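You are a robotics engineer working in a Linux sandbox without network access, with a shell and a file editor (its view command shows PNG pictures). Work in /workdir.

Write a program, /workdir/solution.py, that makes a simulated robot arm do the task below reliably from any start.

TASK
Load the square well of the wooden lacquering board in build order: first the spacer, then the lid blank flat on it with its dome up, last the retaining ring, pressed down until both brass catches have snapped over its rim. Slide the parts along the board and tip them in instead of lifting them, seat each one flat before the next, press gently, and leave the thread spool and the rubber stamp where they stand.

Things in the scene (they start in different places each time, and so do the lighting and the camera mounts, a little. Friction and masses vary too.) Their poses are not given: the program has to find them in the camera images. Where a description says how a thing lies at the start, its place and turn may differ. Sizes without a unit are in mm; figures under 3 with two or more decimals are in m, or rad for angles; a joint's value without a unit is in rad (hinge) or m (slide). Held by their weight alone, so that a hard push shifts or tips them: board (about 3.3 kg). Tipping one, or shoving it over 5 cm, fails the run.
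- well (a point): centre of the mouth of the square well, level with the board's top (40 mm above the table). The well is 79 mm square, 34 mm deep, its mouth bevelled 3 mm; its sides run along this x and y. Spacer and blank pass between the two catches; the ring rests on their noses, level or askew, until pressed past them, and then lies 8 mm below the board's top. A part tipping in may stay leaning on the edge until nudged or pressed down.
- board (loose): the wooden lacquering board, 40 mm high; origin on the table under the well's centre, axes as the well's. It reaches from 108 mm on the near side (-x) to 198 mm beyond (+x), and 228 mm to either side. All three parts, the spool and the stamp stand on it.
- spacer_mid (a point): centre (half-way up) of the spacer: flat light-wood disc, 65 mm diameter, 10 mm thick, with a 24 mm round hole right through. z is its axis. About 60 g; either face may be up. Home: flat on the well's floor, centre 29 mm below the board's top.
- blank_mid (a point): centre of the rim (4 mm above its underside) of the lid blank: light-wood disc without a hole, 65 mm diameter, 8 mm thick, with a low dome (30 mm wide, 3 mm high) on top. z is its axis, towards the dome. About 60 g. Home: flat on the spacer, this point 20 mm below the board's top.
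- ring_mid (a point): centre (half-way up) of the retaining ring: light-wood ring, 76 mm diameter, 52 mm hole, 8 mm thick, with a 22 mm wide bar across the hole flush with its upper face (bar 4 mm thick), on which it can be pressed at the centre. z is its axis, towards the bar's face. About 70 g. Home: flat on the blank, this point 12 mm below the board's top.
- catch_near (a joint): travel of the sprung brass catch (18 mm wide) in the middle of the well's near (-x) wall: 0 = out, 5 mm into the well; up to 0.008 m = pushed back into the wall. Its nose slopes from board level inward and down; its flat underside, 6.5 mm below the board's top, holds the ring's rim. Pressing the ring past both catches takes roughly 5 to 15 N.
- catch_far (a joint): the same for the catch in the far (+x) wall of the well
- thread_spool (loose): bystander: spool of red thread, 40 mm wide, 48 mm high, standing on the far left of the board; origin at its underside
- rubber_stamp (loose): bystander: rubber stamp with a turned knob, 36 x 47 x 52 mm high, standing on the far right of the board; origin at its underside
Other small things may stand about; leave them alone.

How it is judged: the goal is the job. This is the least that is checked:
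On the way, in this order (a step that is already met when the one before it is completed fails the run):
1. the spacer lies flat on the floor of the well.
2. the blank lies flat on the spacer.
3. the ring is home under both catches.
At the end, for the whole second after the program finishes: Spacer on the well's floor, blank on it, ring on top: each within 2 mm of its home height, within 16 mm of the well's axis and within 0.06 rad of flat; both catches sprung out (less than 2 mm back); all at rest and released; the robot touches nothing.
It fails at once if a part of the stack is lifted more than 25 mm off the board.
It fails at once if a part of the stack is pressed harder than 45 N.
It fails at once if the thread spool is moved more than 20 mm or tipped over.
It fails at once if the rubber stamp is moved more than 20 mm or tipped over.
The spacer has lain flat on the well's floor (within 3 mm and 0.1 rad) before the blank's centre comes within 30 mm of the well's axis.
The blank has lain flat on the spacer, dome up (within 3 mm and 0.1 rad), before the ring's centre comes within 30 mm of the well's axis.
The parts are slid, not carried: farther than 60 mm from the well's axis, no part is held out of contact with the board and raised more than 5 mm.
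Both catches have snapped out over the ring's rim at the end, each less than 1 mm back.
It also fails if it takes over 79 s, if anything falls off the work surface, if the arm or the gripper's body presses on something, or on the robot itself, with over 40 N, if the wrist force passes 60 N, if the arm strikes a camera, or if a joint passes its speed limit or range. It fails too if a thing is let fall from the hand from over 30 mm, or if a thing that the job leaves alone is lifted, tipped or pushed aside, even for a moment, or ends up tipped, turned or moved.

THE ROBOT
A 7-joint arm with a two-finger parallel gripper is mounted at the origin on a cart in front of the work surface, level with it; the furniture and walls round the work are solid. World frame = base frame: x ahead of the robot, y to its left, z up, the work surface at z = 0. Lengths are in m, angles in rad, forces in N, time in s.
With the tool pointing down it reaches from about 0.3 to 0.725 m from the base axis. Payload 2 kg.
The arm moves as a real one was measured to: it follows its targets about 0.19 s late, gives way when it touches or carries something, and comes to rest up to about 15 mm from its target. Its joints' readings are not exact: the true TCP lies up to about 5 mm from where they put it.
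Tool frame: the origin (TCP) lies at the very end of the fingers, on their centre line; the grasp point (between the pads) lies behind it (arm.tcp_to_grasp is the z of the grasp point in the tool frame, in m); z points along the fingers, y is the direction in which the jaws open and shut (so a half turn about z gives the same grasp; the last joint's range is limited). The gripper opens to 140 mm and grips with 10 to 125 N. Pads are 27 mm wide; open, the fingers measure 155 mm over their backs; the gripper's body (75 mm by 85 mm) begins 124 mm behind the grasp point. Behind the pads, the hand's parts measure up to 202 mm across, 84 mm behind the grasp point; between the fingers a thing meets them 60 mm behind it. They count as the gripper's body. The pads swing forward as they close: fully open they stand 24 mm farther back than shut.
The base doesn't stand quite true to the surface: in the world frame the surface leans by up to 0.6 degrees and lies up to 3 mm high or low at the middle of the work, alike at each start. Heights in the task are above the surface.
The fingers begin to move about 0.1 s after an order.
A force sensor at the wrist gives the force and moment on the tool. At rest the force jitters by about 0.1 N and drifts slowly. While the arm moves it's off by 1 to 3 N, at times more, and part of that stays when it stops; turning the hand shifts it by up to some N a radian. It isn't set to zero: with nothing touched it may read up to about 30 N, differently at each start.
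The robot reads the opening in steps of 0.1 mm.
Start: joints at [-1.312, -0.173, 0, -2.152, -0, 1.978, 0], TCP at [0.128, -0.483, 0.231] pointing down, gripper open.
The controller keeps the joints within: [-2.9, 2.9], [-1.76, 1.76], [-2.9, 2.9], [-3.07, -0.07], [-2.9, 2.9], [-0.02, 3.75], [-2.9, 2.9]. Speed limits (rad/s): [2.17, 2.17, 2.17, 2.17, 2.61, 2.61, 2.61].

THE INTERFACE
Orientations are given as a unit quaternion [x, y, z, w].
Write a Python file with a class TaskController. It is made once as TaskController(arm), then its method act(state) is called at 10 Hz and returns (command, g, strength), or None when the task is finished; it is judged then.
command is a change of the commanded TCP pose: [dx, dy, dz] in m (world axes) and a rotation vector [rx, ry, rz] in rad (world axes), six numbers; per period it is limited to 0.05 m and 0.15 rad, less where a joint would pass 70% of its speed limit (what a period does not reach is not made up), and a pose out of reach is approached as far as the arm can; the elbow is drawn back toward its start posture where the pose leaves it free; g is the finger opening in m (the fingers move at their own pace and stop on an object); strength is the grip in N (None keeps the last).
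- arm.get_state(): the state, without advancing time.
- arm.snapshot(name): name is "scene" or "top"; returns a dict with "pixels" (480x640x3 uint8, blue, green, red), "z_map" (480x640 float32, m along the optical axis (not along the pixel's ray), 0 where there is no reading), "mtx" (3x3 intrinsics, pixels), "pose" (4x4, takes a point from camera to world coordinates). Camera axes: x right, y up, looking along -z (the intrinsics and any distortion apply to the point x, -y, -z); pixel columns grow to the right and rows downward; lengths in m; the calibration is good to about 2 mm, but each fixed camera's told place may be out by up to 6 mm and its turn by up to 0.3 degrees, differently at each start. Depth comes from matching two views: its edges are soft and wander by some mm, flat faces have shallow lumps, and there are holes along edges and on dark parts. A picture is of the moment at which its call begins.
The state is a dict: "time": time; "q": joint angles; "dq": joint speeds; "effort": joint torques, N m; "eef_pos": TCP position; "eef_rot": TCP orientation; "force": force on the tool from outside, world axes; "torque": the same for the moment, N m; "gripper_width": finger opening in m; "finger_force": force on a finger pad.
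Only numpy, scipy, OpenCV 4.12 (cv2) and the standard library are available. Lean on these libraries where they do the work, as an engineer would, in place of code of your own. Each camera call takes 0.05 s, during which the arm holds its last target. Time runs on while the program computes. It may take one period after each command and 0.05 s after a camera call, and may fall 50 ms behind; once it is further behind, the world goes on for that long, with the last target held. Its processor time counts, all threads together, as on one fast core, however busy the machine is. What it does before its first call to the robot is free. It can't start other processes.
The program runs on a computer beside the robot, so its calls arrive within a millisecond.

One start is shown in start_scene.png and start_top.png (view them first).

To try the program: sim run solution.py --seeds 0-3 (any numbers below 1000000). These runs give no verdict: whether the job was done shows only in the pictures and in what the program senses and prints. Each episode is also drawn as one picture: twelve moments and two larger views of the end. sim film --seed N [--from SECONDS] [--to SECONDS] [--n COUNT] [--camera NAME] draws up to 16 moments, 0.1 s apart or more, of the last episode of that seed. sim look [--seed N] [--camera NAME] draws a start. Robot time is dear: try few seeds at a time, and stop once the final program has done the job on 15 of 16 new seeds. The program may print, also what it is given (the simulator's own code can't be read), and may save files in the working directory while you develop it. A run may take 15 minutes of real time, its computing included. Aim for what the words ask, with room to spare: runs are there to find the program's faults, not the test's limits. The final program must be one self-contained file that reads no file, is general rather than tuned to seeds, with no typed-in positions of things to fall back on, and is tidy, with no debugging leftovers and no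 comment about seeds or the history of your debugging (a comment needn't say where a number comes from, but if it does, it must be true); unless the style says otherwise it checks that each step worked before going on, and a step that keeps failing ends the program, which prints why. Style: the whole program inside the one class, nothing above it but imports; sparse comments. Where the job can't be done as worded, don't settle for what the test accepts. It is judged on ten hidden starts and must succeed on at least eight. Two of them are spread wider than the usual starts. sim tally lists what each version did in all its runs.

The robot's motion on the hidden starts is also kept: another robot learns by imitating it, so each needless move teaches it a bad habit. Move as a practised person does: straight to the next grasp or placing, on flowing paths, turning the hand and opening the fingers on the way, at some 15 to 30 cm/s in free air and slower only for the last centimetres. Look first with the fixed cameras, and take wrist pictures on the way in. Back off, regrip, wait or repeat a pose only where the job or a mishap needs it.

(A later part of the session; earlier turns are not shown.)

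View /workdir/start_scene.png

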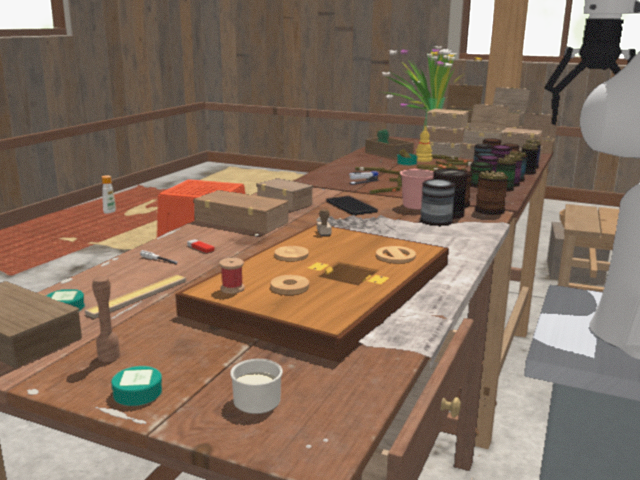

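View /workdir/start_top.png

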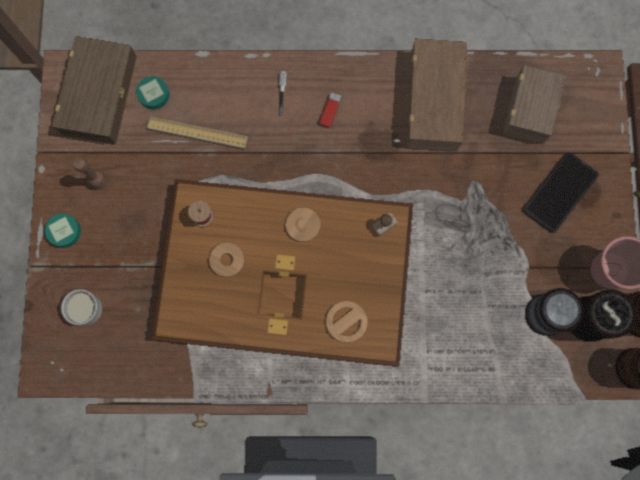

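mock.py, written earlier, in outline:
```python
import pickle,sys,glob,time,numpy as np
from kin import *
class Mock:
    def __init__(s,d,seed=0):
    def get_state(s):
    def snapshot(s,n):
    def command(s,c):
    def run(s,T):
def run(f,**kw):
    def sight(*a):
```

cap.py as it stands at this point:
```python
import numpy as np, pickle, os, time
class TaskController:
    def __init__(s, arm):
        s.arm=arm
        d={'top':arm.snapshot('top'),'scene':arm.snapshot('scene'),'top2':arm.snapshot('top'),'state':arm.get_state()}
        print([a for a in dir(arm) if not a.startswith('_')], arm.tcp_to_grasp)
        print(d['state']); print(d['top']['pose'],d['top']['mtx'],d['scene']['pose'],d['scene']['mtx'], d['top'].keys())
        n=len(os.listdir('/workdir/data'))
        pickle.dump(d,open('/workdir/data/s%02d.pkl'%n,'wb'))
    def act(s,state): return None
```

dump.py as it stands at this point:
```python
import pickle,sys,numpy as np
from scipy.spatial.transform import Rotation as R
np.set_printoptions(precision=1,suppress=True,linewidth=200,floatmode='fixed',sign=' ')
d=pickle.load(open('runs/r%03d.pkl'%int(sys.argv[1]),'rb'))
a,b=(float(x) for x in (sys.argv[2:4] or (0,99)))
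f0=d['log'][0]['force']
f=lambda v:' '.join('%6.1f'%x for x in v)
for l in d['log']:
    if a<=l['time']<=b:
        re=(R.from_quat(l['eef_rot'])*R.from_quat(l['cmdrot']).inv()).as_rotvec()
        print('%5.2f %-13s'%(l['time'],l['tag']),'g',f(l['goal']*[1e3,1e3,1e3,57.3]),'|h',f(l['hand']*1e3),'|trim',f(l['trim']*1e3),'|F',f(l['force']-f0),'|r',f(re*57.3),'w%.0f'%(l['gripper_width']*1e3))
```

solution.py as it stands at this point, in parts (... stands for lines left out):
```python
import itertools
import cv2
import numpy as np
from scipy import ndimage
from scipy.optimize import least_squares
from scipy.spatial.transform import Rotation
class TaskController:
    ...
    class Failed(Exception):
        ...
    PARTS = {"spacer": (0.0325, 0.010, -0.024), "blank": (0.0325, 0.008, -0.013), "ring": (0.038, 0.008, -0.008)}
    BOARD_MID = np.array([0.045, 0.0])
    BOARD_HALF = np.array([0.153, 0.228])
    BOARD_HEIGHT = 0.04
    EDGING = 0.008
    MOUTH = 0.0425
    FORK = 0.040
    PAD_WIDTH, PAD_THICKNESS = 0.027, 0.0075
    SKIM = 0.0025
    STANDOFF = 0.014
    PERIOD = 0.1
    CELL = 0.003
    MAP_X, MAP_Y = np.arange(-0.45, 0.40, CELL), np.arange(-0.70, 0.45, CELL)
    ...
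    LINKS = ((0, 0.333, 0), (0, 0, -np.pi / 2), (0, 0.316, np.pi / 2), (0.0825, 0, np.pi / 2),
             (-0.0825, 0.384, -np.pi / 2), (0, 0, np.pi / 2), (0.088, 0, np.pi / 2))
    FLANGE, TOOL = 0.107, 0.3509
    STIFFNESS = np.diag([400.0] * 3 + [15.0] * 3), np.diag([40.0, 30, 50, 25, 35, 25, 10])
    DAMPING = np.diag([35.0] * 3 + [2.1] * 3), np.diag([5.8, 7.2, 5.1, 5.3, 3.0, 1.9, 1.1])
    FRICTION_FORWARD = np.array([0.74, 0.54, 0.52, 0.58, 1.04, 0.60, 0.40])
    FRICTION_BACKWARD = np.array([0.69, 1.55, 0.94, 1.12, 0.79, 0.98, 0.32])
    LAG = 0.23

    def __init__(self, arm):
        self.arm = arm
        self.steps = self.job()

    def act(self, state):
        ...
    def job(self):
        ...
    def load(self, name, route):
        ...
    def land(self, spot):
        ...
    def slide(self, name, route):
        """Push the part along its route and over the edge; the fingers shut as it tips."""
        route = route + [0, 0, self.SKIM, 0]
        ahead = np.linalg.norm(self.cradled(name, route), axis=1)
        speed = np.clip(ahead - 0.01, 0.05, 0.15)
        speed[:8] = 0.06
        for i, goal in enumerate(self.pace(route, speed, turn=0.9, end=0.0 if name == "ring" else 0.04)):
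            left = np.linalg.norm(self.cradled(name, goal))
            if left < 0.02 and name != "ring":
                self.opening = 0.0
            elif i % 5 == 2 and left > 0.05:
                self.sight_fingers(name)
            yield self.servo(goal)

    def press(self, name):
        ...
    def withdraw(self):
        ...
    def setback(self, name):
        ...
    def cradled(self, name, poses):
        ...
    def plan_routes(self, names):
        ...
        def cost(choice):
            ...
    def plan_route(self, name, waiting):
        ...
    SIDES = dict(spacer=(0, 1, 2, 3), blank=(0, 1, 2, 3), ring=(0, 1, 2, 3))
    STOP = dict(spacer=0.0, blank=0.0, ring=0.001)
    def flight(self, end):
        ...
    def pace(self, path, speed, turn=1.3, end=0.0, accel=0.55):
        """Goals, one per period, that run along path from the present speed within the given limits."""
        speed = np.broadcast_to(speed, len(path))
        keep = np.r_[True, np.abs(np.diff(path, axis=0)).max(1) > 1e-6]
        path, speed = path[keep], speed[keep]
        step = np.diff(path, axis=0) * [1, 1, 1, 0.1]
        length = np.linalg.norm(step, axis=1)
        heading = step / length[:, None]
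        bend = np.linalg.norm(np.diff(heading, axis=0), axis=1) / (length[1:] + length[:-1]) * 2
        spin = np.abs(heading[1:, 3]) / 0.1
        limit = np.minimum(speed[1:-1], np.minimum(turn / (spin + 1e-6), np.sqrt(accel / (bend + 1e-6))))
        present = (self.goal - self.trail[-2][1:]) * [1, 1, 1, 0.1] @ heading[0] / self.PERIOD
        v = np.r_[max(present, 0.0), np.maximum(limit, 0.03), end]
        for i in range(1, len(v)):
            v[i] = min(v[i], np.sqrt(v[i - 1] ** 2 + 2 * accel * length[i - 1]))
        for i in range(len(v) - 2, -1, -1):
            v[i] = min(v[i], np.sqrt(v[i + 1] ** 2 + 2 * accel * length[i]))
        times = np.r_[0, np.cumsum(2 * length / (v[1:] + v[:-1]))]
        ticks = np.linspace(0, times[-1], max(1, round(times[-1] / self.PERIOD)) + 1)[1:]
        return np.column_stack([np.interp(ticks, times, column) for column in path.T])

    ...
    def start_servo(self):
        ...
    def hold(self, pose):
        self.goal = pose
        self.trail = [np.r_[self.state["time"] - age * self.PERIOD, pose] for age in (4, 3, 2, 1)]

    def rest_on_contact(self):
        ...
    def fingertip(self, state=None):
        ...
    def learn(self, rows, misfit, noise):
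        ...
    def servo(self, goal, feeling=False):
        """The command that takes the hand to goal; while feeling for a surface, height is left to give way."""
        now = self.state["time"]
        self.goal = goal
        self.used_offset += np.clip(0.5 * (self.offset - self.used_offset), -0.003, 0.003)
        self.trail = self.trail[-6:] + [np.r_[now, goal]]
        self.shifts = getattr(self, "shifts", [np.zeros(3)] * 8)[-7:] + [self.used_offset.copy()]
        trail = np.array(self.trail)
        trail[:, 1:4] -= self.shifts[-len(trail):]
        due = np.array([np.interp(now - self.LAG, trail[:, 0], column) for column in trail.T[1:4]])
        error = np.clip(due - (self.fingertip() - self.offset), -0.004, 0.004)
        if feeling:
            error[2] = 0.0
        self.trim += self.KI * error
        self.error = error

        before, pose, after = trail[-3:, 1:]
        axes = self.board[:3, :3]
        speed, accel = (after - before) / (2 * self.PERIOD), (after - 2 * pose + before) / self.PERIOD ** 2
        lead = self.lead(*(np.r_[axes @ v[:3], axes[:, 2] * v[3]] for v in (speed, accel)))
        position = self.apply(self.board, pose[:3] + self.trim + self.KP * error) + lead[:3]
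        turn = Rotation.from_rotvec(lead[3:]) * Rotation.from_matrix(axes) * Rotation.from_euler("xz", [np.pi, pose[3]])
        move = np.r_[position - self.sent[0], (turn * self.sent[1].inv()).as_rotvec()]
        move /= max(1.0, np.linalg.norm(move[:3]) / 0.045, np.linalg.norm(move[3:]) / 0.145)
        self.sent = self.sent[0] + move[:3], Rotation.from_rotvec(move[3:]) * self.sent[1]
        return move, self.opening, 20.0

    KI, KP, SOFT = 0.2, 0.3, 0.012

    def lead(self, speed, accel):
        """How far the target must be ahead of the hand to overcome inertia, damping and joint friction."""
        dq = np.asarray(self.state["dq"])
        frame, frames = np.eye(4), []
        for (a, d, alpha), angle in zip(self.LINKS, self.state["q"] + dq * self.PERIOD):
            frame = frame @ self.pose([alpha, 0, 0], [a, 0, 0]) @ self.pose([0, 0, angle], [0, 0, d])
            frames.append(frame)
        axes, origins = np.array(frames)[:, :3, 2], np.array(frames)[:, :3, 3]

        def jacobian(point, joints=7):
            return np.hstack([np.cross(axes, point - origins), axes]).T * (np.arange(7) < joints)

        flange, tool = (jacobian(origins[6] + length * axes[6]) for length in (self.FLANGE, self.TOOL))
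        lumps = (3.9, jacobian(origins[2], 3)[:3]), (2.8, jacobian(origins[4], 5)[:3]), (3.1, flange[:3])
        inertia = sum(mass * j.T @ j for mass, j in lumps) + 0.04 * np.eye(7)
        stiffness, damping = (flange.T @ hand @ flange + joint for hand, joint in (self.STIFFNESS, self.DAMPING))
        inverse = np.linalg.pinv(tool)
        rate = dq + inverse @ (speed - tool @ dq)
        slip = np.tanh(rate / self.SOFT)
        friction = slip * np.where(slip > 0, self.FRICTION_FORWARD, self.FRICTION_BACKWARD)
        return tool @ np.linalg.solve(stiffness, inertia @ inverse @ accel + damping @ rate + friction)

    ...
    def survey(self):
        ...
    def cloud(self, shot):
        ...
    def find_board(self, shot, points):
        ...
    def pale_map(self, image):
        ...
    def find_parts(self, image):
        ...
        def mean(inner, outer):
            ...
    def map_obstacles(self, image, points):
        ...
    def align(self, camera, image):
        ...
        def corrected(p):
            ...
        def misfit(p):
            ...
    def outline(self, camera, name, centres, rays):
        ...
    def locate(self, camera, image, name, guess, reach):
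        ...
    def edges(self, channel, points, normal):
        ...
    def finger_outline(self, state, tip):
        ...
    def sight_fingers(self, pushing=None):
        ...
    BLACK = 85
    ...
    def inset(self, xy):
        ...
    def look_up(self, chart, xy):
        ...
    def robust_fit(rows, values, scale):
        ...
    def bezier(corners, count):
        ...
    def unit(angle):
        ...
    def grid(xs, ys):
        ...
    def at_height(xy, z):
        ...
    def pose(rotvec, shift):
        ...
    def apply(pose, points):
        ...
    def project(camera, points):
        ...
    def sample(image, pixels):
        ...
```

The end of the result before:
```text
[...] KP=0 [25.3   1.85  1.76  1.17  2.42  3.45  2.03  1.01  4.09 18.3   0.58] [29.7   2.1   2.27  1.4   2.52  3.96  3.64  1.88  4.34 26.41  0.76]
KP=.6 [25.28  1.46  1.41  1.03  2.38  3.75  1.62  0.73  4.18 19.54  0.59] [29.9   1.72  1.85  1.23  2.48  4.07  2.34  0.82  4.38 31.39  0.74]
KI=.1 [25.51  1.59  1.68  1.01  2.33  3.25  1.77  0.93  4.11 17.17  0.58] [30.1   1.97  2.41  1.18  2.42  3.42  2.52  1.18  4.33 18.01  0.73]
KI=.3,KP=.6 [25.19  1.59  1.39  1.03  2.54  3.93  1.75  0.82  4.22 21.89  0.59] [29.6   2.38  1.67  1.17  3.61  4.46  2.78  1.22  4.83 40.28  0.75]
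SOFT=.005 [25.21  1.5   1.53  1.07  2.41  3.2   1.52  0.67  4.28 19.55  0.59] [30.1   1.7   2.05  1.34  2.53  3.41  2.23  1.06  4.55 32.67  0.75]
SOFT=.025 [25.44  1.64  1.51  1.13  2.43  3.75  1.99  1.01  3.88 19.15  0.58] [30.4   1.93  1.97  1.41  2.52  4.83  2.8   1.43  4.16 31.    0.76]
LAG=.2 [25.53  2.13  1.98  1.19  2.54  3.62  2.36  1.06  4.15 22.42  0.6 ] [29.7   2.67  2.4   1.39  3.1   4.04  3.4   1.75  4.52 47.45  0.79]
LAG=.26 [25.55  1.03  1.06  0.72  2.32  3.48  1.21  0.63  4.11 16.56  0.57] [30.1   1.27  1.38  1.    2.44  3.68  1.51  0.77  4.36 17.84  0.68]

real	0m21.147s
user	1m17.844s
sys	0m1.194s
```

```bash
cd /workdir; export OMP_NUM_THREADS=1 OPENBLAS_NUM_THREADS=1; python3 mock.py LAG=.28 LAG=.3 LAG=.32 LAG=.28,KP=.6 LAG=.28,KI=.1 LAG=.28,KI=.12,KP=.5; cat > t6.py <<'E'
from mock import *
m,c=run('data/s%02d.pkl'%int(sys.argv[1]),pr=print,**eval('dict(%s)'%sys.argv[2]))
pickle.dump(dict(log=c.log),open('runs/r900.pkl','wb'))
E
python3 t6.py 2 LAG=.28; sed -i "s/'|trim',f(l\['trim'\]\*1e3)/'|e',f(l.get('err')*1e3),'|trim',f(l['trim']*1e3)/" dump.py; python3 dump.py 900 0 14 | cut -c1-160
```

```text
t ex ey ez ezmax zmax latmax latrms jerk peak lim
LAG=.28 [25.96  1.03  0.94  0.6   2.1   4.25  1.18  0.6   4.17 16.51  0.56] [30.8   1.21  1.27  0.68  2.26  4.74  1.94  0.92  4.39 17.61  0.65]
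LAG=.3 [26.18  1.    1.12  0.84  3.42  6.45  1.19  0.57  4.21 16.66  0.56] [30.7   1.23  1.54  1.04  4.    8.19  2.05  0.88  4.46 17.32  0.65]
LAG=.32 [26.41  1.31  1.39  1.15  3.81  9.2   1.25  0.57  4.28 16.7   0.56] [31.    1.54  1.84  1.46  4.   11.43  2.05  0.86  4.5  17.59  0.65]
LAG=.28,KP=.6 [25.89  1.12  1.09  0.73  2.17  4.49  1.25  0.6   4.21 16.62  0.56] [30.8   1.4   1.38  0.79  2.29  4.78  1.62  0.82  4.43 17.16  0.65]
LAG=.28,KI=.1 [25.94  1.04  0.93  0.53  1.95  3.74  1.2   0.66  4.18 16.39  0.56] [30.8   1.22  1.26  0.62  2.35  4.1   1.66  0.9   4.42 17.15  0.65]
LAG=.28,KI=.12,KP=.5 [25.9   1.02  0.97  0.57  1.96  4.04  1.21  0.61  4.17 16.63  0.56] [30.8   1.27  1.32  0.63  2.26  4.34  1.76  0.87  4.41 17.71  0.65]
spacer height -24.026871267901136
blank height -13.141478686602873
ring height -8.71370572651417
Spacer, blank and ring are seated.
 0.10 land spacer   g -265.0 -459.8  187.3  -64.6 |h -267.0 -461.8  188.1 |e    0.0    0.0    0.0 |trim    0.0    0.0    0.0 |F    0.0    0.0    0.0 |r    1.4  
 0.20 land spacer   g -259.3 -454.1  184.7  -64.9 |h -267.0 -461.8  188.1 |e   -0.0   -0.0   -0.0 |trim   -0.0   -0.0   -0.0 |F    0.0    0.8   -0.3 |r    1.5  
 0.30 land spacer   g -249.6 -444.6  180.3  -65.4 |h -266.3 -461.6  187.8 |e   -0.3    0.2    0.2 |trim   -0.1    0.0    0.0 |F   -0.6   -0.4   -1.1 |r    1.4  
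 0.40 land spacer   g -236.2 -431.2  174.1  -66.2 |h -263.0 -459.1  185.8 |e   -0.9    0.4    0.9 |trim   -0.2    0.1    0.2 |F   -0.7   -0.2    0.1 |r    1.1  
 0.50 land spacer   g -218.9 -414.0  166.0  -67.1 |h -255.8 -451.6  182.6 |e   -1.6   -0.6    1.2 |trim   -0.5    0.0    0.5 |F   -0.3   -0.2   -0.3 |r    1.0  
 0.60 land spacer   g -199.8 -395.1  156.9  -68.1 |h -244.5 -440.0  178.1 |e   -2.4   -1.9    1.0 |trim   -1.0   -0.4    0.7 |F   -0.3   -0.1   -0.6 |r    0.9  
 0.70 land spacer   g -180.7 -376.1  147.7  -69.2 |h -229.9 -424.9  172.1 |e   -2.8   -2.9    0.3 |trim   -1.6   -1.0    0.7 |F    0.4    0.2   -0.5 |r    0.8  
 0.80 land spacer   g -161.6 -357.1  138.3  -70.2 |h -212.9 -407.5  164.6 |e   -2.2   -2.8   -0.4 |trim   -2.0   -1.5    0.6 |F   -0.3   -0.2    0.1 |r    0.6  
 0.90 land spacer   g -142.5 -338.2  128.7  -71.2 |h -195.0 -389.1  156.0 |e   -1.0   -2.1   -0.9 |trim   -2.2   -1.9    0.5 |F   -0.5   -0.1   -0.6 |r   -0.1  
 1.00 land spacer   g -123.5 -319.4  119.0  -72.2 |h -176.9 -370.7  146.6 |e    0.0   -1.6   -0.8 |trim   -2.2   -2.2    0.3 |F   -0.4    0.7   -0.4 |r   -0.2  
 1.10 land spacer   g -104.6 -300.6  109.0  -73.3 |h -158.9 -352.2  137.3 |e    1.2   -1.1   -0.9 |trim   -2.0   -2.5    0.1 |F   -0.1   -0.2    0.1 |r   -0.5  
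 1.20 land spacer   g  -85.7 -281.8   98.8  -74.3 |h -140.3 -334.0  127.4 |e    1.5   -0.4   -0.6 |trim   -1.7   -2.6   -0.0 |F   -0.4    0.1   -0.2 |r   -0.6  
 1.30 land spacer   g  -67.0 -263.2   88.2  -75.3 |h -121.0 -315.9  117.1 |e    1.2    0.3   -0.1 |trim   -1.4   -2.5   -0.0 |F   -0.4   -0.0   -0.1 |r    0.2  
 1.40 land spacer   g  -48.3 -244.7   77.2  -76.3 |h -101.5 -297.2  106.5 |e    0.6    0.4    0.4 |trim   -1.3   -2.4    0.0 |F   -0.1   -0.5   -0.4 |r    0.0  
 1.50 land spacer   g  -29.8 -226.4   65.6  -77.3 |h  -82.7 -277.6   95.4 |e    0.7   -0.5    1.2 |trim   -1.2   -2.5    0.3 |F    0.2    0.3   -0.5 |r    0.0  
 1.60 land spacer   g  -11.8 -208.5   53.2  -78.3 |h  -65.4 -259.0   84.5 |e    2.2   -0.5    1.5 |trim   -0.7   -2.6    0.6 |F    0.3    0.1   -0.7 |r   -0.1  
 1.70 land spacer   g    3.2 -193.6   41.4  -79.1 |h  -46.7 -241.4   74.6 |e    2.1    0.3    0.3 |trim   -0.3   -2.6    0.6 |F   -0.2   -0.4   -1.0 |r    0.0  
 1.80 land spacer   g   13.9 -182.9   30.9  -79.7 |h  -27.3 -224.2   64.3 |e    1.0    1.4   -1.2 |trim   -0.1   -2.3    0.4 |F   -0.2   -0.2   -0.0 |r    0.2  
 1.90 land spacer   g   20.2 -176.7   21.6  -80.0 |h   -9.3 -207.8   53.0 |e    0.5    2.3   -2.1 |trim   -0.0   -1.8   -0.0 |F   -0.1   -0.1   -0.9 |r    0.4  
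 2.00 land spacer   g   21.5 -175.4   13.6  -80.1 |h    5.2 -193.8   41.1 |e    0.1    2.4   -1.8 |trim   -0.0   -1.4   -0.4 |F   -0.1   -0.6   -0.4 |r    0.6  
 2.10 land spacer   g   21.5 -175.4    8.2  -80.1 |h   15.1 -183.4   33.4 |e    0.0    1.7   -0.5 |trim    0.0   -1.0   -0.5 |F   -0.5   -0.3   -0.9 |r    0.9  
 2.25 land spacer   g   21.5 -175.4    6.2  -80.1 |h   21.0 -175.8   18.8 |e    0.1    0.0    0.0 |trim    0.0   -1.0   -0.5 |F   -0.7    0.6   -0.1 |r    1.4  
 2.35 land spacer   g   21.5 -175.4    4.2  -80.1 |h   21.7 -175.5   12.3 |e   -0.2    0.1    0.0 |trim   -0.0   -1.0   -0.5 |F   -0.6   -0.1   -0.8 |r    0.8  
 2.45 land spacer   g   21.5 -175.4    2.2  -80.1 |h   22.0 -176.3    8.1 |e   -0.5    0.9    0.0 |trim   -0.1   -0.8   -0.5 |F   -0.4    0.3   -0.6 |r    0.3  
 2.55 land spacer   g   21.5 -175.4    0.2  -80.1 |h   22.1 -176.4    5.6 |e   -0.6    1.0    0.0 |trim   -0.2   -0.6   -0.5 |F   -0.4   -0.5   -0.7 |r    0.3  
 2.65 land spacer   g   21.5 -175.4   -1.8  -80.1 |h   22.1 -176.2    3.5 |e   -0.6    0.8    0.0 |trim   -0.3   -0.4   -0.5 |F   -0.2   -0.3   -1.0 |r    0.3  
 2.75 land spacer   g   21.5 -175.4   -3.8  -80.1 |h   22.2 -175.8    1.5 |e   -0.7    0.4    0.0 |trim   -0.5   -0.4   -0.5 |F    0.1   -0.1   -0.4 |r    0.1  
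 2.85 land spacer   g   21.5 -175.4   -5.8  -80.1 |h   22.2 -175.6   -0.6 |e   -0.7    0.2    0.0 |trim   -0.6   -0.3   -0.5 |F   -0.7   -0.3   -0.9 |r   -0.0  
 2.95 land spacer   g   21.5 -175.4   -7.8  -80.1 |h   23.7 -176.3   -0.6 |e   -2.2    0.9    0.0 |trim   -1.0   -0.1   -0.5 |F   -0.6    0.4    1.9 |r   -0.2  
 3.05 slide spacer  g   21.0 -172.6    2.5  -80.1 |h   24.2 -176.9   -0.0 |e   -2.7    1.5    0.7 |trim   -1.6    0.2   -0.3 |F   -0.2   -0.3    3.1 |r   -0.6  
 3.15 slide spacer  g   20.0 -166.7    2.5  -80.1 |h   24.6 -177.3   -0.1 |e   -3.1    1.9    0.8 |trim   -2.2    0.6   -0.2 |F   -0.3    0.4    5.0 |r   -0.4  
 3.25 slide spacer  g   19.0 -160.6    2.5  -79.9 |h   24.1 -175.8    0.2 |e   -2.7    0.9    0.9 |trim   -2.7    0.7    0.0 |F    0.1    0.4   -0.5 |r   -0.0  
 3.40 slide spacer  g   18.1 -151.6    2.5  -78.8 |h   19.6 -167.8    0.6 |e    0.7   -0.7    1.9 |trim   -2.6    0.6    0.4 |F    0.1   -0.3   -0.1 |r    0.1  
 3.50 slide spacer  g   16.4 -141.8    2.5  -78.4 |h   17.0 -162.3    1.4 |e    2.3   -0.2    1.1 |trim   -2.2    0.6    0.6 |F   -0.3    0.4   -0.4 |r    0.2  
 3.60 slide spacer  g   14.6 -132.9    2.5  -78.4 |h   15.7 -155.6    2.6 |e    2.9   -0.8   -0.1 |trim   -1.6    0.4    0.6 |F   -0.1    0.6   -0.3 |r    0.2  
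 3.70 slide spacer  g   12.7 -124.9    2.5  -78.7 |h   15.0 -146.6    3.7 |e    2.7   -3.0   -1.2 |trim   -1.0   -0.2    0.3 |F   -0.5   -0.2   -0.8 |r    0.3  
 3.80 slide spacer  g   11.0 -117.8    2.5  -79.2 |h   14.3 -137.0    4.2 |e    1.8   -3.0   -1.7 |trim   -0.7   -0.8   -0.0 |F   -0.3   -0.2   -1.0 |r    0.2  
 3.95 slide spacer  g    9.3 -111.5    2.5  -80.0 |h   12.3 -126.1    3.8 |e    0.9   -1.3   -1.3 |trim   -0.5   -1.0   -0.3 |F   -0.4   -0.2   -0.5 |r    0.1  
 4.05 slide spacer  g    7.6 -106.0    2.5  -81.1 |h   10.8 -121.7    3.2 |e    0.7    1.8   -0.7 |trim   -0.4   -0.7   -0.4 |F   -0.5    0.1   -0.3 |r    0.0  
 4.15 slide spacer  g    5.9 -101.3    2.5  -82.5 |h    9.2 -117.3    2.6 |e    0.9    2.5   -0.1 |trim   -0.2   -0.2   -0.4 |F   -0.4    0.5   -0.1 |r    0.0  
 4.25 slide spacer  g    4.3  -97.5    2.5  -84.3 |h    7.7 -111.7    2.0 |e    1.2    1.3    0.5 |trim    0.1    0.1   -0.3 |F   -0.7   -0.1   -0.7 |r   -0.0  
 4.35 slide spacer  g    2.6  -94.6    2.5  -86.4 |h    6.2 -105.3    1.9 |e    1.0    0.3    0.6 |trim    0.3    0.1   -0.2 |F   -0.7   -0.3   -0.7 |r   -0.0  
 4.50 slide spacer  g    0.8  -92.5    2.5  -88.8 |h    4.2  -97.6    2.3 |e    0.5   -1.1    0.2 |trim    0.4   -0.1   -0.2 |F   -0.5    0.3   -0.3 |r   -0.1  
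 4.60 slide spacer  g   -0.0  -89.3    2.5  -90.0 |h    3.1  -94.9    2.7 |e    0.0   -0.5   -0.2 |trim    0.4   -0.2   -0.2 |F   -0.4    0.1   -0.1 |r   -0.2  
 4.70 slide spacer  g   -0.0  -84.3    2.5  -90.0 |h    1.6  -93.4    2.9 |e    0.1   -0.2   -0.4 |trim    0.4   -0.2   -0.3 |F   -0.2   -0.0   -0.7 |r   -0.1  
 4.80 slide spacer  g   -0.0  -79.3    2.5  -90.0 |h    0.2  -91.7    2.9 |e    0.5   -0.1   -0.4 |trim    0.5   -0.2   -0.4 |F   -0.5    0.0   -0.3 |r    0.1  
 4.90 slide spacer  g   -0.0  -74.2    2.5  -90.0 |h   -0.8  -88.6    2.6 |e    0.8    0.2   -0.1 |trim    0.7   -0.2   -0.4 |F   -0.4    0.3   -0.2 |r    0.1  
 5.00 slide spacer  g   -0.0  -69.1    2.5  -90.0 |h   -1.1  -83.8    2.4 |e    1.1    0.5    0.1 |trim    0.9   -0.1   -0.4 |F   -0.5   -0.3    0.1 |r    0.1  
 5.10 slide spacer  g   -0.0  -64.1    2.5  -90.0 |h   -0.9  -78.3    2.2 |e    0.9    0.1    0.3 |trim    1.1   -0.1   -0.3 |F    0.1    0.3   -0.7 |r    0.1  
 5.20 slide spacer  g   -0.0  -59.0    2.5  -90.0 |h   -0.5  -72.9    2.2 |e    0.5   -0.3    0.3 |trim    1.2   -0.2   -0.3 |F    0.1    0.4   -0.5 |r    0.1  
 5.30 slide spacer  g   -0.0  -53.9    2.5  -90.0 |h   -0.2  -67.7    2.1 |e    0.2   -0.4    0.4 |trim    1.2   -0.3   -0.2 |F   -0.5   -0.5   -0.4 |r    0.1  
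 5.40 slide spacer  g   -0.0  -48.9    2.5  -90.0 |h    0.1  -62.8    2.1 |e   -0.1   -0.3    0.4 |trim    1.2   -0.3   -0.1 |F   -0.3   -0.1   -0.3 |r    0.1  
 5.50 slide spacer  g   -0.0  -43.8    2.5  -90.0 |h    0.3  -58.0    2.1 |e   -0.3    0.0    0.4 |trim    1.1   -0.3   -0.0 |F    0.1   -0.0   -0.5 |r    0.1  
 5.60 slide spacer  g   -0.0  -39.1    2.5  -90.0 |h    0.4  -53.2    2.0 |e   -0.4    0.3    0.5 |trim    1.0   -0.2    0.1 |F   -0.4    0.1   -0.9 |r    0.0  
 5.70 press spacer  g   -0.0  -32.4    2.5  -90.0 |h    0.5  -48.2    1.9 |e   -0.5    0.4    0.6 |trim    0.9   -0.2    0.2 |F   -0.2   -0.1   -0.8 |r    0.1  
 5.80 press spacer  g   -0.0  -23.9    2.2  -90.0 |h    0.7  -43.1    1.8 |e   -0.7    0.3    0.7 |trim    0.8   -0.1    0.4 |F    0.2   -0.2   -0.6 |r    0.1  
 5.90 press spacer  g   -0.0  -15.5    1.5  -90.0 |h    0.9  -37.2    1.7 |e   -0.9   -0.6    0.8 |trim    0.6   -0.2    0.5 |F   -0.6   -0.0   -0.5 |r    0.2  
 6.00 press spacer  g   -0.0   -7.3   -0.6  -90.0 |h    0.9  -29.5    1.5 |e   -0.9   -1.1    0.9 |trim    0.4   -0.5    0.7 |F   -0.2   -0.4   -0.4 |r    0.4  
 6.10 press spacer  g   -0.0   -1.9   -5.4  -90.0 |h    1.0  -20.9    1.2 |e   -1.0   -1.3    0.9 |trim    0.3   -0.7    0.9 |F    0.6    0.0   -0.8 |r    0.5  
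 6.20 press spacer  g   -0.0   -0.1  -13.2  -90.0 |h    1.1  -12.8    0.4 |e   -1.1   -1.0    0.7 |trim    0.0   -0.9    1.0 |F   -0.4   -0.3   -0.3 |r    0.5  
 6.30 press spacer  g    0.0    0.0  -18.0  -90.0 |h    0.9   -6.3   -1.8 |e   -0.9    0.1    0.3 |trim   -0.1   -0.9    1.1 |F   -0.5    0.1   -0.1 |r    0.7  
 6.40 press spacer  g    0.0    0.0  -20.0  -90.0 |h    0.4   -2.4   -6.7 |e   -0.4    0.9    0.0 |trim   -0.2   -0.7    1.1 |F   -0.3   -0.1   -0.4 |r    0.8  
 6.50 press spacer  g    0.0    0.0  -22.0  -90.0 |h   -0.1   -1.1  -12.6 |e    0.1    1.0    0.0 |trim   -0.2   -0.5    1.1 |F   -0.5    0.6    0.1 |r    0.4  
 6.60 press spacer  g    0.0    0.0  -24.0  -90.0 |h   -0.2   -0.6  -16.8 |e    0.2    0.6    0.0 |trim   -0.1   -0.4    1.1 |F   -0.1    0.4   -0.6 |r    0.4  
 6.70 press spacer  g    0.0    0.0  -26.0  -90.0 |h   -0.1   -0.2  -19.7 |e    0.1    0.2    0.0 |trim   -0.1   -0.4    1.1 |F   -0.2   -0.2    0.3 |r    0.5  
 6.80 press spacer  g    0.0    0.0  -28.0  -90.0 |h   -0.0    0.2  -21.9 |e    0.0   -0.2    0.0 |trim   -0.1   -0.4    1.1 |F   -0.7    0.0   -0.5 |r    0.5  
 6.90 press spacer  g    0.0    0.0  -30.0  -90.0 |h    0.1    0.4  -23.8 |e   -0.1   -0.4    0.0 |trim   -0.1   -0.5    1.1 |F   -0.5   -0.7   -0.3 |r    0.5  
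 7.00 press spacer  g    0.0    0.0  -32.0  -90.0 |h    1.6    0.2  -23.9 |e   -1.6   -0.2    0.0 |trim   -0.5   -0.5    1.1 |F   -0.3    0.1    1.0 |r    0.4  
 7.10 land blank    g    0.0    0.0  -20.9  -90.0 |h    2.5    0.0  -24.0 |e   -2.5   -0.0   -0.0 |trim   -1.0   -0.5    1.1 |F   -0.9    0.1    2.9 |r   -0.4  
 7.20 land blank    g    0.0    0.0  -12.8  -90.0 |h    1.7   -0.1  -25.6 |e   -1.7    0.1    1.6 |trim   -1.3   -0.5    1.4 |F   -1.0    0.4   -0.5 |r   -0.4  
 7.30 land blank    g    0.0    0.0    0.6  -90.0 |h    1.5   -0.2  -25.1 |e   -1.5    0.2    1.7 |trim   -1.6   -0.5    1.7 |F   -0.3    0.5   -0.0 |r   -0.5  
 7.40 land blank    g    0.2    0.1   11.1  -89.8 |h   -0.1   -0.9  -19.7 |e    0.1    0.9    0.5 |trim   -1.6   -0.3    1.8 |F    0.0   -0.0   -0.5 |r   -0.8  
 7.50 land blank    g    2.3    2.0   19.5  -87.2 |h   -0.8   -1.4   -8.5 |e    0.8    1.4   -1.6 |trim   -1.4   -0.0    1.5 |F   -0.8    0.1   -0.4 |r   -1.0  
 7.60 land blank    g    7.3    6.4   27.6  -81.0 |h   -0.7   -1.2    4.8 |e    0.7    1.2   -2.1 |trim   -1.3    0.2    1.1 |F   -0.6   -0.2   -0.0 |r   -1.1  
 7.70 land blank    g   13.3   11.6   33.4  -73.5 |h    0.4    0.3   16.0 |e    0.1    0.2   -3.2 |trim   -1.2    0.3    0.4 |F   -0.6   -0.1   -0.1 |r   -1.0  
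 7.80 land blank    g   19.3   16.9   37.4  -66.0 |h    3.5    3.5   24.6 |e   -0.3   -0.6   -3.5 |trim   -1.3    0.1   -0.3 |F   -0.9    0.2   -0.5 |r   -0.3  
 7.90 land blank    g   25.4   22.3   40.5  -58.5 |h    8.3    8.5   30.9 |e    0.2   -1.1   -2.1 |trim   -1.3   -0.1   -0.7 |F   -0.3   -0.1   -0.4 |r   -0.0  
 8.00 land blank    g   31.5   27.6   42.8  -51.0 |h   13.4   14.3   35.2 |e    1.1   -1.5   -1.0 |trim   -1.0   -0.4   -0.9 |F   -0.2   -0.0   -0.3 |r    0.1  
 8.10 land blank    g   37.5   32.9   44.6  -43.5 |h   19.2   19.8   38.0 |e    1.4   -1.8    0.0 |trim   -0.8   -0.7   -0.9 |F   -0.3   -0.5   -0.2 |r    0.3  
 8.20 land blank    g   43.6   38.2   46.0  -35.9 |h   25.7   24.7   40.3 |e    0.9   -1.3    0.6 |trim   -0.6   -1.0   -0.7 |F   -0.5    0.2    0.0 |r    0.4  
 8.30 land blank    g   49.7   43.5   47.0  -28.4 |h   32.5   29.1   42.4 |e    0.1   -0.4    0.8 |trim   -0.5   -1.1   -0.6 |F    0.1    0.0   -0.4 |r    0.4  
 8.40 land blank    g   55.7   48.8   47.7  -20.9 |h   39.3   33.6   44.3 |e   -0.5    0.3    0.6 |trim   -0.7   -1.0   -0.5 |F   -0.0    0.2    0.0 |r    0.4  
 8.50 land blank    g   61.8   54.1   48.0  -13.4 |h   45.6   38.5   45.7 |e   -0.8    0.7    0.5 |trim   -0.8   -0.9   -0.4 |F   -0.1   -0.5   -0.1 |r    0.4  
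 8.60 land blank    g   67.9   59.5   48.0   -5.8 |h   51.6   43.9   46.8 |e   -0.8    0.7    0.3 |trim   -1.0   -0.8   -0.3 |F   -0.2    0.1    0.3 |r    0.4  
 8.70 land blank    g   73.9   64.8   47.7    1.7 |h   57.4   49.6   47.5 |e   -0.5    0.2    0.2 |trim   -1.1   -0.7   -0.3 |F   -0.5    0.1   -0.7 |r    0.4  
 8.80 land blank    g   80.0   70.1   47.1    9.2 |h   63.2   55.6   47.8 |e   -0.2   -0.4    0.2 |trim   -1.1   -0.8   -0.2 |F   -0.2   -0.4   -0.3 |r    0.4  
 8.90 land blank    g   86.1   75.4   46.2   16.8 |h   69.0   61.3   47.8 |e    0.0   -0.7    0.1 |trim   -1.1   -0.9   -0.2 |F    0.0    0.5   -0.3 |r    0.4  
 9.00 land blank    g   92.1   80.7   44.8   24.3 |h   75.0   66.5   47.5 |e    0.1   -0.7    0.1 |trim   -1.1   -1.1   -0.2 |F    0.1   -0.2   -0.4 |r    0.4  
 9.10 land blank    g   98.2   86.0   42.9   31.8 |h   81.1   71.5   46.8 |e    0.1   -0.3    0.1 |trim   -1.1   -1.1   -0.1 |F   -0.1   -0.0   -0.6 |r    0.4  
 9.20 land blank    g  104.3   91.4   40.4   39.4 |h   87.3   76.4   45.7 |e   -0.0    0.1    0.2 |trim   -1.1   -1.1   -0.1 |F   -0.0   -0.8   -0.6 |r    0.4  
 9.30 land blank    g  110.4   96.7   37.0   46.9 |h   93.4   81.5   44.2 |e   -0.1    0.3    0.2 |trim   -1.1   -1.1   -0.1 |F   -0.2    0.5   -0.7 |r    0.4  
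 9.40 land blank    g  116.5  102.0   31.9   54.5 |h   99.6   86.7   42.1 |e   -0.1    0.4    0.3 |trim   -1.1   -1.0   -0.0 |F   -0.1   -0.1    0.1 |r    0.5  
 9.50 land blank    g  121.2  106.2   25.0   60.3 |h  106.0   92.2   39.3 |e   -0.5    0.2    0.4 |trim   -1.2   -1.0    0.1 |F   -0.5    0.3   -0.7 |r    0.6  
 9.60 land blank    g  123.0  107.8   17.8   62.6 |h  112.2   97.7   35.3 |e   -0.6    0.1    0.6 |trim   -1.3   -0.9    0.2 |F    0.6   -0.2   -0.0 |r    1.0  
 9.75 land blank    g  123.1  107.9    8.9   62.7 |h  118.6  104.0   26.9 |e    1.2    0.9    0.2 |trim   -1.1   -0.8    0.2 |F   -0.6    0.3   -0.1 |r    0.9  
 9.85 land blank    g  123.1  107.9    3.5   62.7 |h  121.2  105.5   20.9 |e    1.3    1.8   -1.0 |trim   -0.8   -0.4    0.0 |F   -0.6   -0.2   -0.0 |r    0.9  
 9.95 land blank    g  123.1  107.9    1.5   62.7 |h  122.1  106.4   14.3 |e    0.9    1.4    0.0 |trim   -0.6   -0.1    0.0 |F   -0.6    0.3   -0.2 |r    0.5  
10.05 land blank    g  123.1  107.9   -0.5   62.7 |h  122.9  107.2    8.1 |e    0.2    0.7    0.0 |trim   -0.6    0.0    0.0 |F   -0.5   -0.4   -0.6 |r   -0.8  
10.15 land blank    g  123.1  107.9   -2.5   62.7 |h  123.2  107.5    3.6 |e   -0.1    0.3    0.0 |trim   -0.6    0.1    0.0 |F   -0.1    0.1   -0.9 |r   -0.7  
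10.25 land blank    g  123.1  107.9   -4.5   62.7 |h  123.1  108.0    0.8 |e   -0.0   -0.1    0.0 |trim   -0.6    0.1    0.0 |F   -0.3   -0.0   -1.0 |r    0.2  
10.35 slide blank   g  121.8  105.4    2.5   62.7 |h  124.3  108.1   -0.0 |e   -1.2   -0.2    0.1 |trim   -0.9    0.0    0.1 |F   -0.1    0.3    2.7 |r   -0.3  
10.45 slide blank   g  119.2  100.2    2.5   62.7 |h  125.3  107.1   -0.0 |e   -2.2    0.7    0.1 |trim   -1.3    0.2    0.1 |F   -0.3   -0.0    3.3 |r   -0.8  
10.55 slide blank   g  116.4   94.8    2.5   62.7 |h  124.7  106.0    0.3 |e   -1.8    1.3    0.3 |trim   -1.7    0.4    0.1 |F   -0.5   -0.3   -0.3 |r   -1.0  
10.70 slide blank   g  112.5   87.2    2.5   62.6 |h  118.7  101.7    0.9 |e    1.2    0.1    1.6 |trim   -1.4    0.5    0.4 |F   -0.1   -0.0   -0.3 |r   -0.7  
10.80 slide blank   g  108.4   78.8    2.5   62.3 |h  115.2   97.6    1.7 |e    2.0   -1.2    0.8 |trim   -1.1    0.2    0.6 |F   -0.2    0.1   -0.4 |r   -0.7  
10.90 slide blank   g  104.8   71.1    2.5   61.6 |h  112.4   91.9    2.8 |e    2.2   -0.7   -0.3 |trim   -0.6    0.1    0.5 |F    0.1    0.2   -0.8 |r   -0.6  
11.00 slide blank   g  101.7   63.9    2.5   60.5 |h  109.4   84.4    3.7 |e    2.3    1.2   -1.2 |trim   -0.2    0.3    0.3 |F   -0.7   -0.1   -0.9 |r   -0.5  
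11.10 slide blank   g   99.2   57.5    2.5   58.9 |h  106.3   76.4    4.1 |e    1.4    0.8   -1.6 |trim    0.1    0.5   -0.0 |F   -0.1   -0.8   -0.6 |r   -0.4  
11.25 slide blank   g   97.3   51.8    2.5   56.9 |h  101.9   67.2    3.6 |e    0.7   -1.1   -1.1 |trim    0.3    0.3   -0.2 |F   -0.3   -0.4   -0.3 |r   -0.6  
11.35 slide blank   g   95.9   46.9    2.5   54.5 |h   99.7   62.9    3.1 |e    0.2   -3.5   -0.6 |trim    0.3   -0.4   -0.4 |F   -0.8   -0.0   -0.2 |r   -0.6  
11.45 slide blank   g   95.0   42.7    2.5   51.8 |h   97.9   57.8    2.6 |e    0.4   -3.0   -0.1 |trim    0.4   -1.0   -0.4 |F   -0.3    0.7   -0.1 |r   -0.5  
11.55 slide blank   g   94.5   39.1    2.5   49.1 |h   96.4   51.5    2.1 |e    0.6   -0.7    0.4 |trim    0.5   -1.2   -0.3 |F   -0.4   -0.4   -0.5 |r   -0.6  
11.65 slide blank   g   94.3   36.0    2.5   46.3 |h   95.2   45.2    2.0 |e    0.5    0.8    0.5 |trim    0.6   -1.0   -0.2 |F   -0.4    0.3   -0.2 |r   -0.6  
11.80 slide blank   g   94.2   33.2    2.5   43.5 |h   94.2   38.4    2.4 |e    0.5    1.8    0.1 |trim    0.7   -0.6   -0.2 |F    0.1   -0.2   -0.7 |r   -0.6  
11.90 slide blank   g   94.2   30.6    2.5   40.7 |h   94.1   36.0    2.6 |e    0.2    0.9   -0.1 |trim    0.8   -0.5   -0.2 |F   -0.2    0.2   -0.5 |r   -0.6  
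12.00 slide blank   g   94.3   28.2    2.5   37.9 |h   94.2   34.3    2.5 |e    0.0    0.4   -0.0 |trim    0.8   -0.4   -0.2 |F   -0.1   -0.2   -0.4 |r   -0.6  
12.10 slide blank   g   94.3   26.0    2.5   35.2 |h   94.3   32.4    2.5 |e   -0.1    0.3    0.0 |trim    0.7   -0.3   -0.2 |F   -0.4    0.3   -0.3 |r   -0.6  
12.20 slide blank   g   94.4   23.8    2.5   32.5 |h   94.4   30.1    2.4 |e   -0.2    0.0    0.1 |trim    0.7   -0.3   -0.2 |F   -0.2   -0.3   -0.6 |r   -0.6  
12.35 slide blank   g   94.5   21.7    2.5   29.8 |h   94.6   26.6    2.3 |e   -0.3    0.1    0.2 |trim    0.6   -0.3   -0.1 |F    0.0   -0.3   -0.2 |r   -0.6  
12.45 slide blank   g   94.5   19.7    2.5   27.2 |h   94.7   24.7    2.3 |e   -0.3   -0.3    0.2 |trim    0.6   -0.4   -0.1 |F   -0.4   -0.5   -0.7 |r   -0.5  
12.55 slide blank   g   94.5   17.7    2.5   24.6 |h   94.8   22.9    2.2 |e   -0.3   -0.1    0.3 |trim    0.5   -0.4   -0.0 |F   -0.2   -0.5   -0.7 |r   -0.5  
12.65 slide blank   g   94.5   15.8    2.5   22.0 |h   94.9   21.0    2.2 |e   -0.4    0.4    0.3 |trim    0.4   -0.3    0.0 |F   -0.7   -0.1   -0.4 |r   -0.5  
12.75 slide blank   g   94.4   13.8    2.5   19.3 |h   95.0   18.9    2.2 |e   -0.5    0.4    0.3 |trim    0.3   -0.2    0.1 |F   -0.5    0.4   -0.3 |r   -0.5  
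12.90 slide blank   g   94.2   11.9    2.5   16.7 |h   95.1   16.1    2.2 |e   -0.6    0.3    0.3 |trim    0.2   -0.2    0.2 |F   -0.5   -0.2   -0.1 |r   -0.5  
13.00 slide blank   g   94.0   10.0    2.5   14.1 |h   95.2   14.7    2.1 |e   -0.7   -0.2    0.4 |trim    0.1   -0.2    0.2 |F   -0.1    0.2   -0.0 |r   -0.5  
13.10 slide blank   g   93.8    8.1    2.5   11.5 |h   95.2   13.2    2.1 |e   -0.9   -0.2    0.4 |trim   -0.1   -0.3    0.3 |F   -0.0    0.3   -0.3 |r   -0.5  
13.20 slide blank   g   93.4    6.2    2.5    8.8 |h   95.2   11.4    2.1 |e   -1.0    0.1    0.4 |trim   -0.3   -0.2    0.4 |F   -0.8    0.5   -0.8 |r   -0.6  
13.30 slide blank   g   93.0    4.3    2.5    6.2 |h   94.8    9.3    1.8 |e   -0.8    0.3    0.7 |trim   -0.5   -0.2    0.5 |F   -0.6   -0.5   -0.3 |r   -0.6  
13.45 slide blank   g   92.4    2.5    2.5    3.6 |h   93.4    6.3    1.5 |e    0.0    0.5    1.0 |trim   -0.5   -0.1    0.7 |F   -0.4   -0.7    0.1 |r   -0.5  
13.55 slide blank   g   91.8    0.7    2.5    1.0 |h   92.6    4.8    1.8 |e    0.5    0.1    0.7 |trim   -0.4   -0.1    0.9 |F   -0.4   -0.1   -0.5 |r   -0.5  
13.65 slide blank   g   88.4   -0.0    2.5    0.0 |h   91.8    3.4    2.3 |e    0.9    0.0    0.2 |trim   -0.2   -0.1    0.9 |F   -0.0    0.1   -0.1 |r   -0.3  
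13.75 slide blank   g   83.5   -0.0    2.5    0.0 |h   91.0    1.8    2.9 |e    1.3    0.3   -0.4 |trim    0.1   -0.0    0.8 |F   -0.4    0.7   -0.5 |r    0.4  
13.85 slide blank   g   78.5   -0.0    2.5    0.0 |h   89.6   -0.0    3.4 |e    1.5    0.6   -0.9 |trim    0.4    0.1    0.7 |F   -1.0    0.5   -0.4 |r    0.5  
13.95 slide blank   g   73.5    0.0    2.5    0.0 |h   86.6   -1.2    3.6 |e    0.9    1.2   -1.1 |trim    0.6    0.4    0.4 |F   -0.8   -0.0   -0.2 |r    0.5
```

```bash
cd /workdir; python3 - <<'E'
s=open('solution.py').read()
def rep(a,b):
    global s
    assert s.count(a)==1,a
    s=s.replace(a,b)
rep('''        self.trail = self.trail[-6:] + [np.r_[now, goal]]
        self.shifts = getattr(self, "shifts", [np.zeros(3)] * 8)[-7:] + [self.used_offset.copy()]
        trail = np.array(self.trail)
        trail[:, 1:4] -= self.shifts[-len(trail):]
''','''        self.trail = self.trail[-5:] + [np.r_[now, goal[:3] - self.used_offset, goal[3]]]
        trail = np.array(self.trail)
''')
rep('''self.trail = [np.r_[self.state["time"] - age * self.PERIOD, pose] for age in (4, 3, 2, 1)]''','''self.trail = [np.r_[self.state["time"] - age * self.PERIOD, pose[:3] - self.used_offset, pose[3]]
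                      for age in (4, 3, 2, 1)]''')
rep("present = (self.goal - self.trail[-2][1:]) * [1, 1, 1, 0.1] @ heading[0]","present = (self.trail[-1] - self.trail[-2])[1:] * metric @ heading[0]")
rep("        step = np.diff(path, axis=0) * [1, 1, 1, 0.1]","        metric = np.array([1, 1, 1, 0.06])\n        step = np.diff(path, axis=0) * metric")
rep("spin = np.abs(heading[1:, 3]) / 0.1","spin = np.abs(heading[1:, 3]) / metric[3]")
rep("LAG = 0.23","LAG = 0.27\n    JOINT_SPEED = 0.62 * np.array([2.17] * 4 + [2.61] * 3)")
rep("KI, KP, SOFT = 0.2, 0.3, 0.012","KI, KP, SOFT = 0.14, 0.35, 0.012")
rep("        lead = self.lead(","        lead, inverse = self.lead(")
rep("np.linalg.norm(move[3:]) / 0.145)","np.linalg.norm(move[3:]) / 0.145,\n                    np.max(np.abs(inverse @ move) / self.PERIOD / self.JOINT_SPEED))")
rep("damping @ rate + friction)","damping @ rate + friction), inverse")
rep("np.clip(ahead - 0.01, 0.05, 0.15)","np.clip(1.5 * ahead - 0.01, 0.06, 0.16)")
rep("speed[:8] = 0.06","speed[:8] = 0.07")
rep("turn=1.3","turn=1.25")
open('solution.py','w').write(s)
E
cat > go.sh <<'E'
cd /workdir; cat solution.py dev.py > exp.py; [ -n "$2" ] && echo "$2" >> exp.py; sim run exp.py --seeds $1
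E
export OMP_NUM_THREADS=1 OPENBLAS_NUM_THREADS=1; python3 mock.py ""; bash go.sh 0
```

```text
t ex ey ez ezmax zmax latmax latrms jerk peak lim
 [22.36  1.24  1.23  0.73  2.22  3.76  1.68  0.88  4.53 16.79  0.56] [25.4   1.41  1.41  0.86  2.35  4.04  2.56  1.18  4.67 17.96  0.64]
seed 0: ran (22.46 s, 0.11 s of it while the program computed)
  peaks (forces smoothed over 0.04 s; joint_speed as a share of its limit): {'wrist_N': 24.71, 'joint_speed': 0.47}
  printed:
    spacer [  12. -123.] heading [100.  90.] {'cost': 0.077, 'room': 0.072, 'footing': 0.071, 'reach': 0.531}
    blank [99. 61.] heading [-117. -180.] {'cost': 0.119, 'room': 0.032, 'footing': 0.106, 'reach': 0.617}
    ring [-56.  79.] heading [-16. -90.] {'cost': 0.129, 'room': 0.108, 'footing': 0.015, 'reach': 0.495}
      sight 2.2 True [ 0.9  0.7 -0.4] {'shift': [-0.54, 0.2], 'good': 1.0, 'n': 32, 'down': 8, 'inner': 44.54999923706055, 'side': -0.20999999344348907}
      sight 3.2 True [ 1.2  0.4 -0.6] {'shift': [-0.1, 0.29], 'good': 0.88, 'n': 17, 'down': 1, 'inner': 46.9900016784668, 'side': -0.27000001072883606}
      sight 3.7 True [ 1.2  0.3 -0.6] {'shift': [0.02, 0.13], 'good': 1.0, 'n': 18, 'down': 1, 'inner': 47.9900016784668, 'side': -0.15000000596046448}
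    spacer height -23.40833028126542
      sight 8.7 True [ 1.1  0.5 -0.7] {'shift': [0.01, 0.09], 'good': 0.94, 'n': 31, 'down': 12, 'inner': 54.56999969482422, 'side': -0.28999999165534973}
      sight 9.5 True [ 1.   0.9 -0.8] {'shift': [-0.15, 0.27], 'good': 0.92, 'n': 36, 'down': 17, 'inner': 53.15999984741211, 'side': -0.28999999165534973}
      sight 10.1 True [ 0.3  1.7 -0.8] {'shift': [0.1, 0.64], 'good': 0.91, 'n': 35, 'down': 16, 'inner': 54.27000045776367, 'side': -0.25999999046325684}
      sight 10.6 True [ 0.2  1.7 -0.8] {'shift': [0.15, 0.03], 'good': 1.0, 'n': 29, 'down': 12, 'inner': 56.25, 'side': -0.12999999523162842}
      sight 11.2 True [-0.4  2.6 -0.9] {'shift': [-0.03, 1.21], 'good': 0.91, 'n': 22, 'down': 9, 'inner': 56.959999084472656, 'side': -0.15000000596046448}
    blank height -12.632817361741457
      sight 14.6 True [-0.2  2.   0.2] {'shift': [0.12, -0.84], 'good': 1.0, 'n': 42, 'down': 22, 'inner': 55.38999938964844, 'side': -0.4000000059604645}
      sight 15.4 False [-0.   1.5 -0.2] ('unseen', np.float64(0.5))
      sight 15.9 True [-0.3  2.  -0.2] {'shift': [0.09, 0.38], 'good': 1.0, 'n': 43, 'down': 21, 'inner': 56.0099983215332, 'side': -0.33000001311302185}
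      sight 16.5 True [-0.3  1.9 -0.2] {'shift': [0.1, -0.06], 'good': 1.0, 'n': 43, 'down': 15, 'inner': 54.7599983215332, 'side': -0.4099999964237213}
      sight 17.0 True [-0.5  2.  -0.2] {'shift': [0.06, 0.32], 'good': 1.0, 'n': 40, 'down': 4, 'inner': 55.22999954223633, 'side': -0.17000000178813934}
    ring height 0.8789655362745313
    Spacer, blank and ring are seated.
    saved 2
seed 0 drawn, picture: /workdir/pics/film_11_0.png
1 run
```

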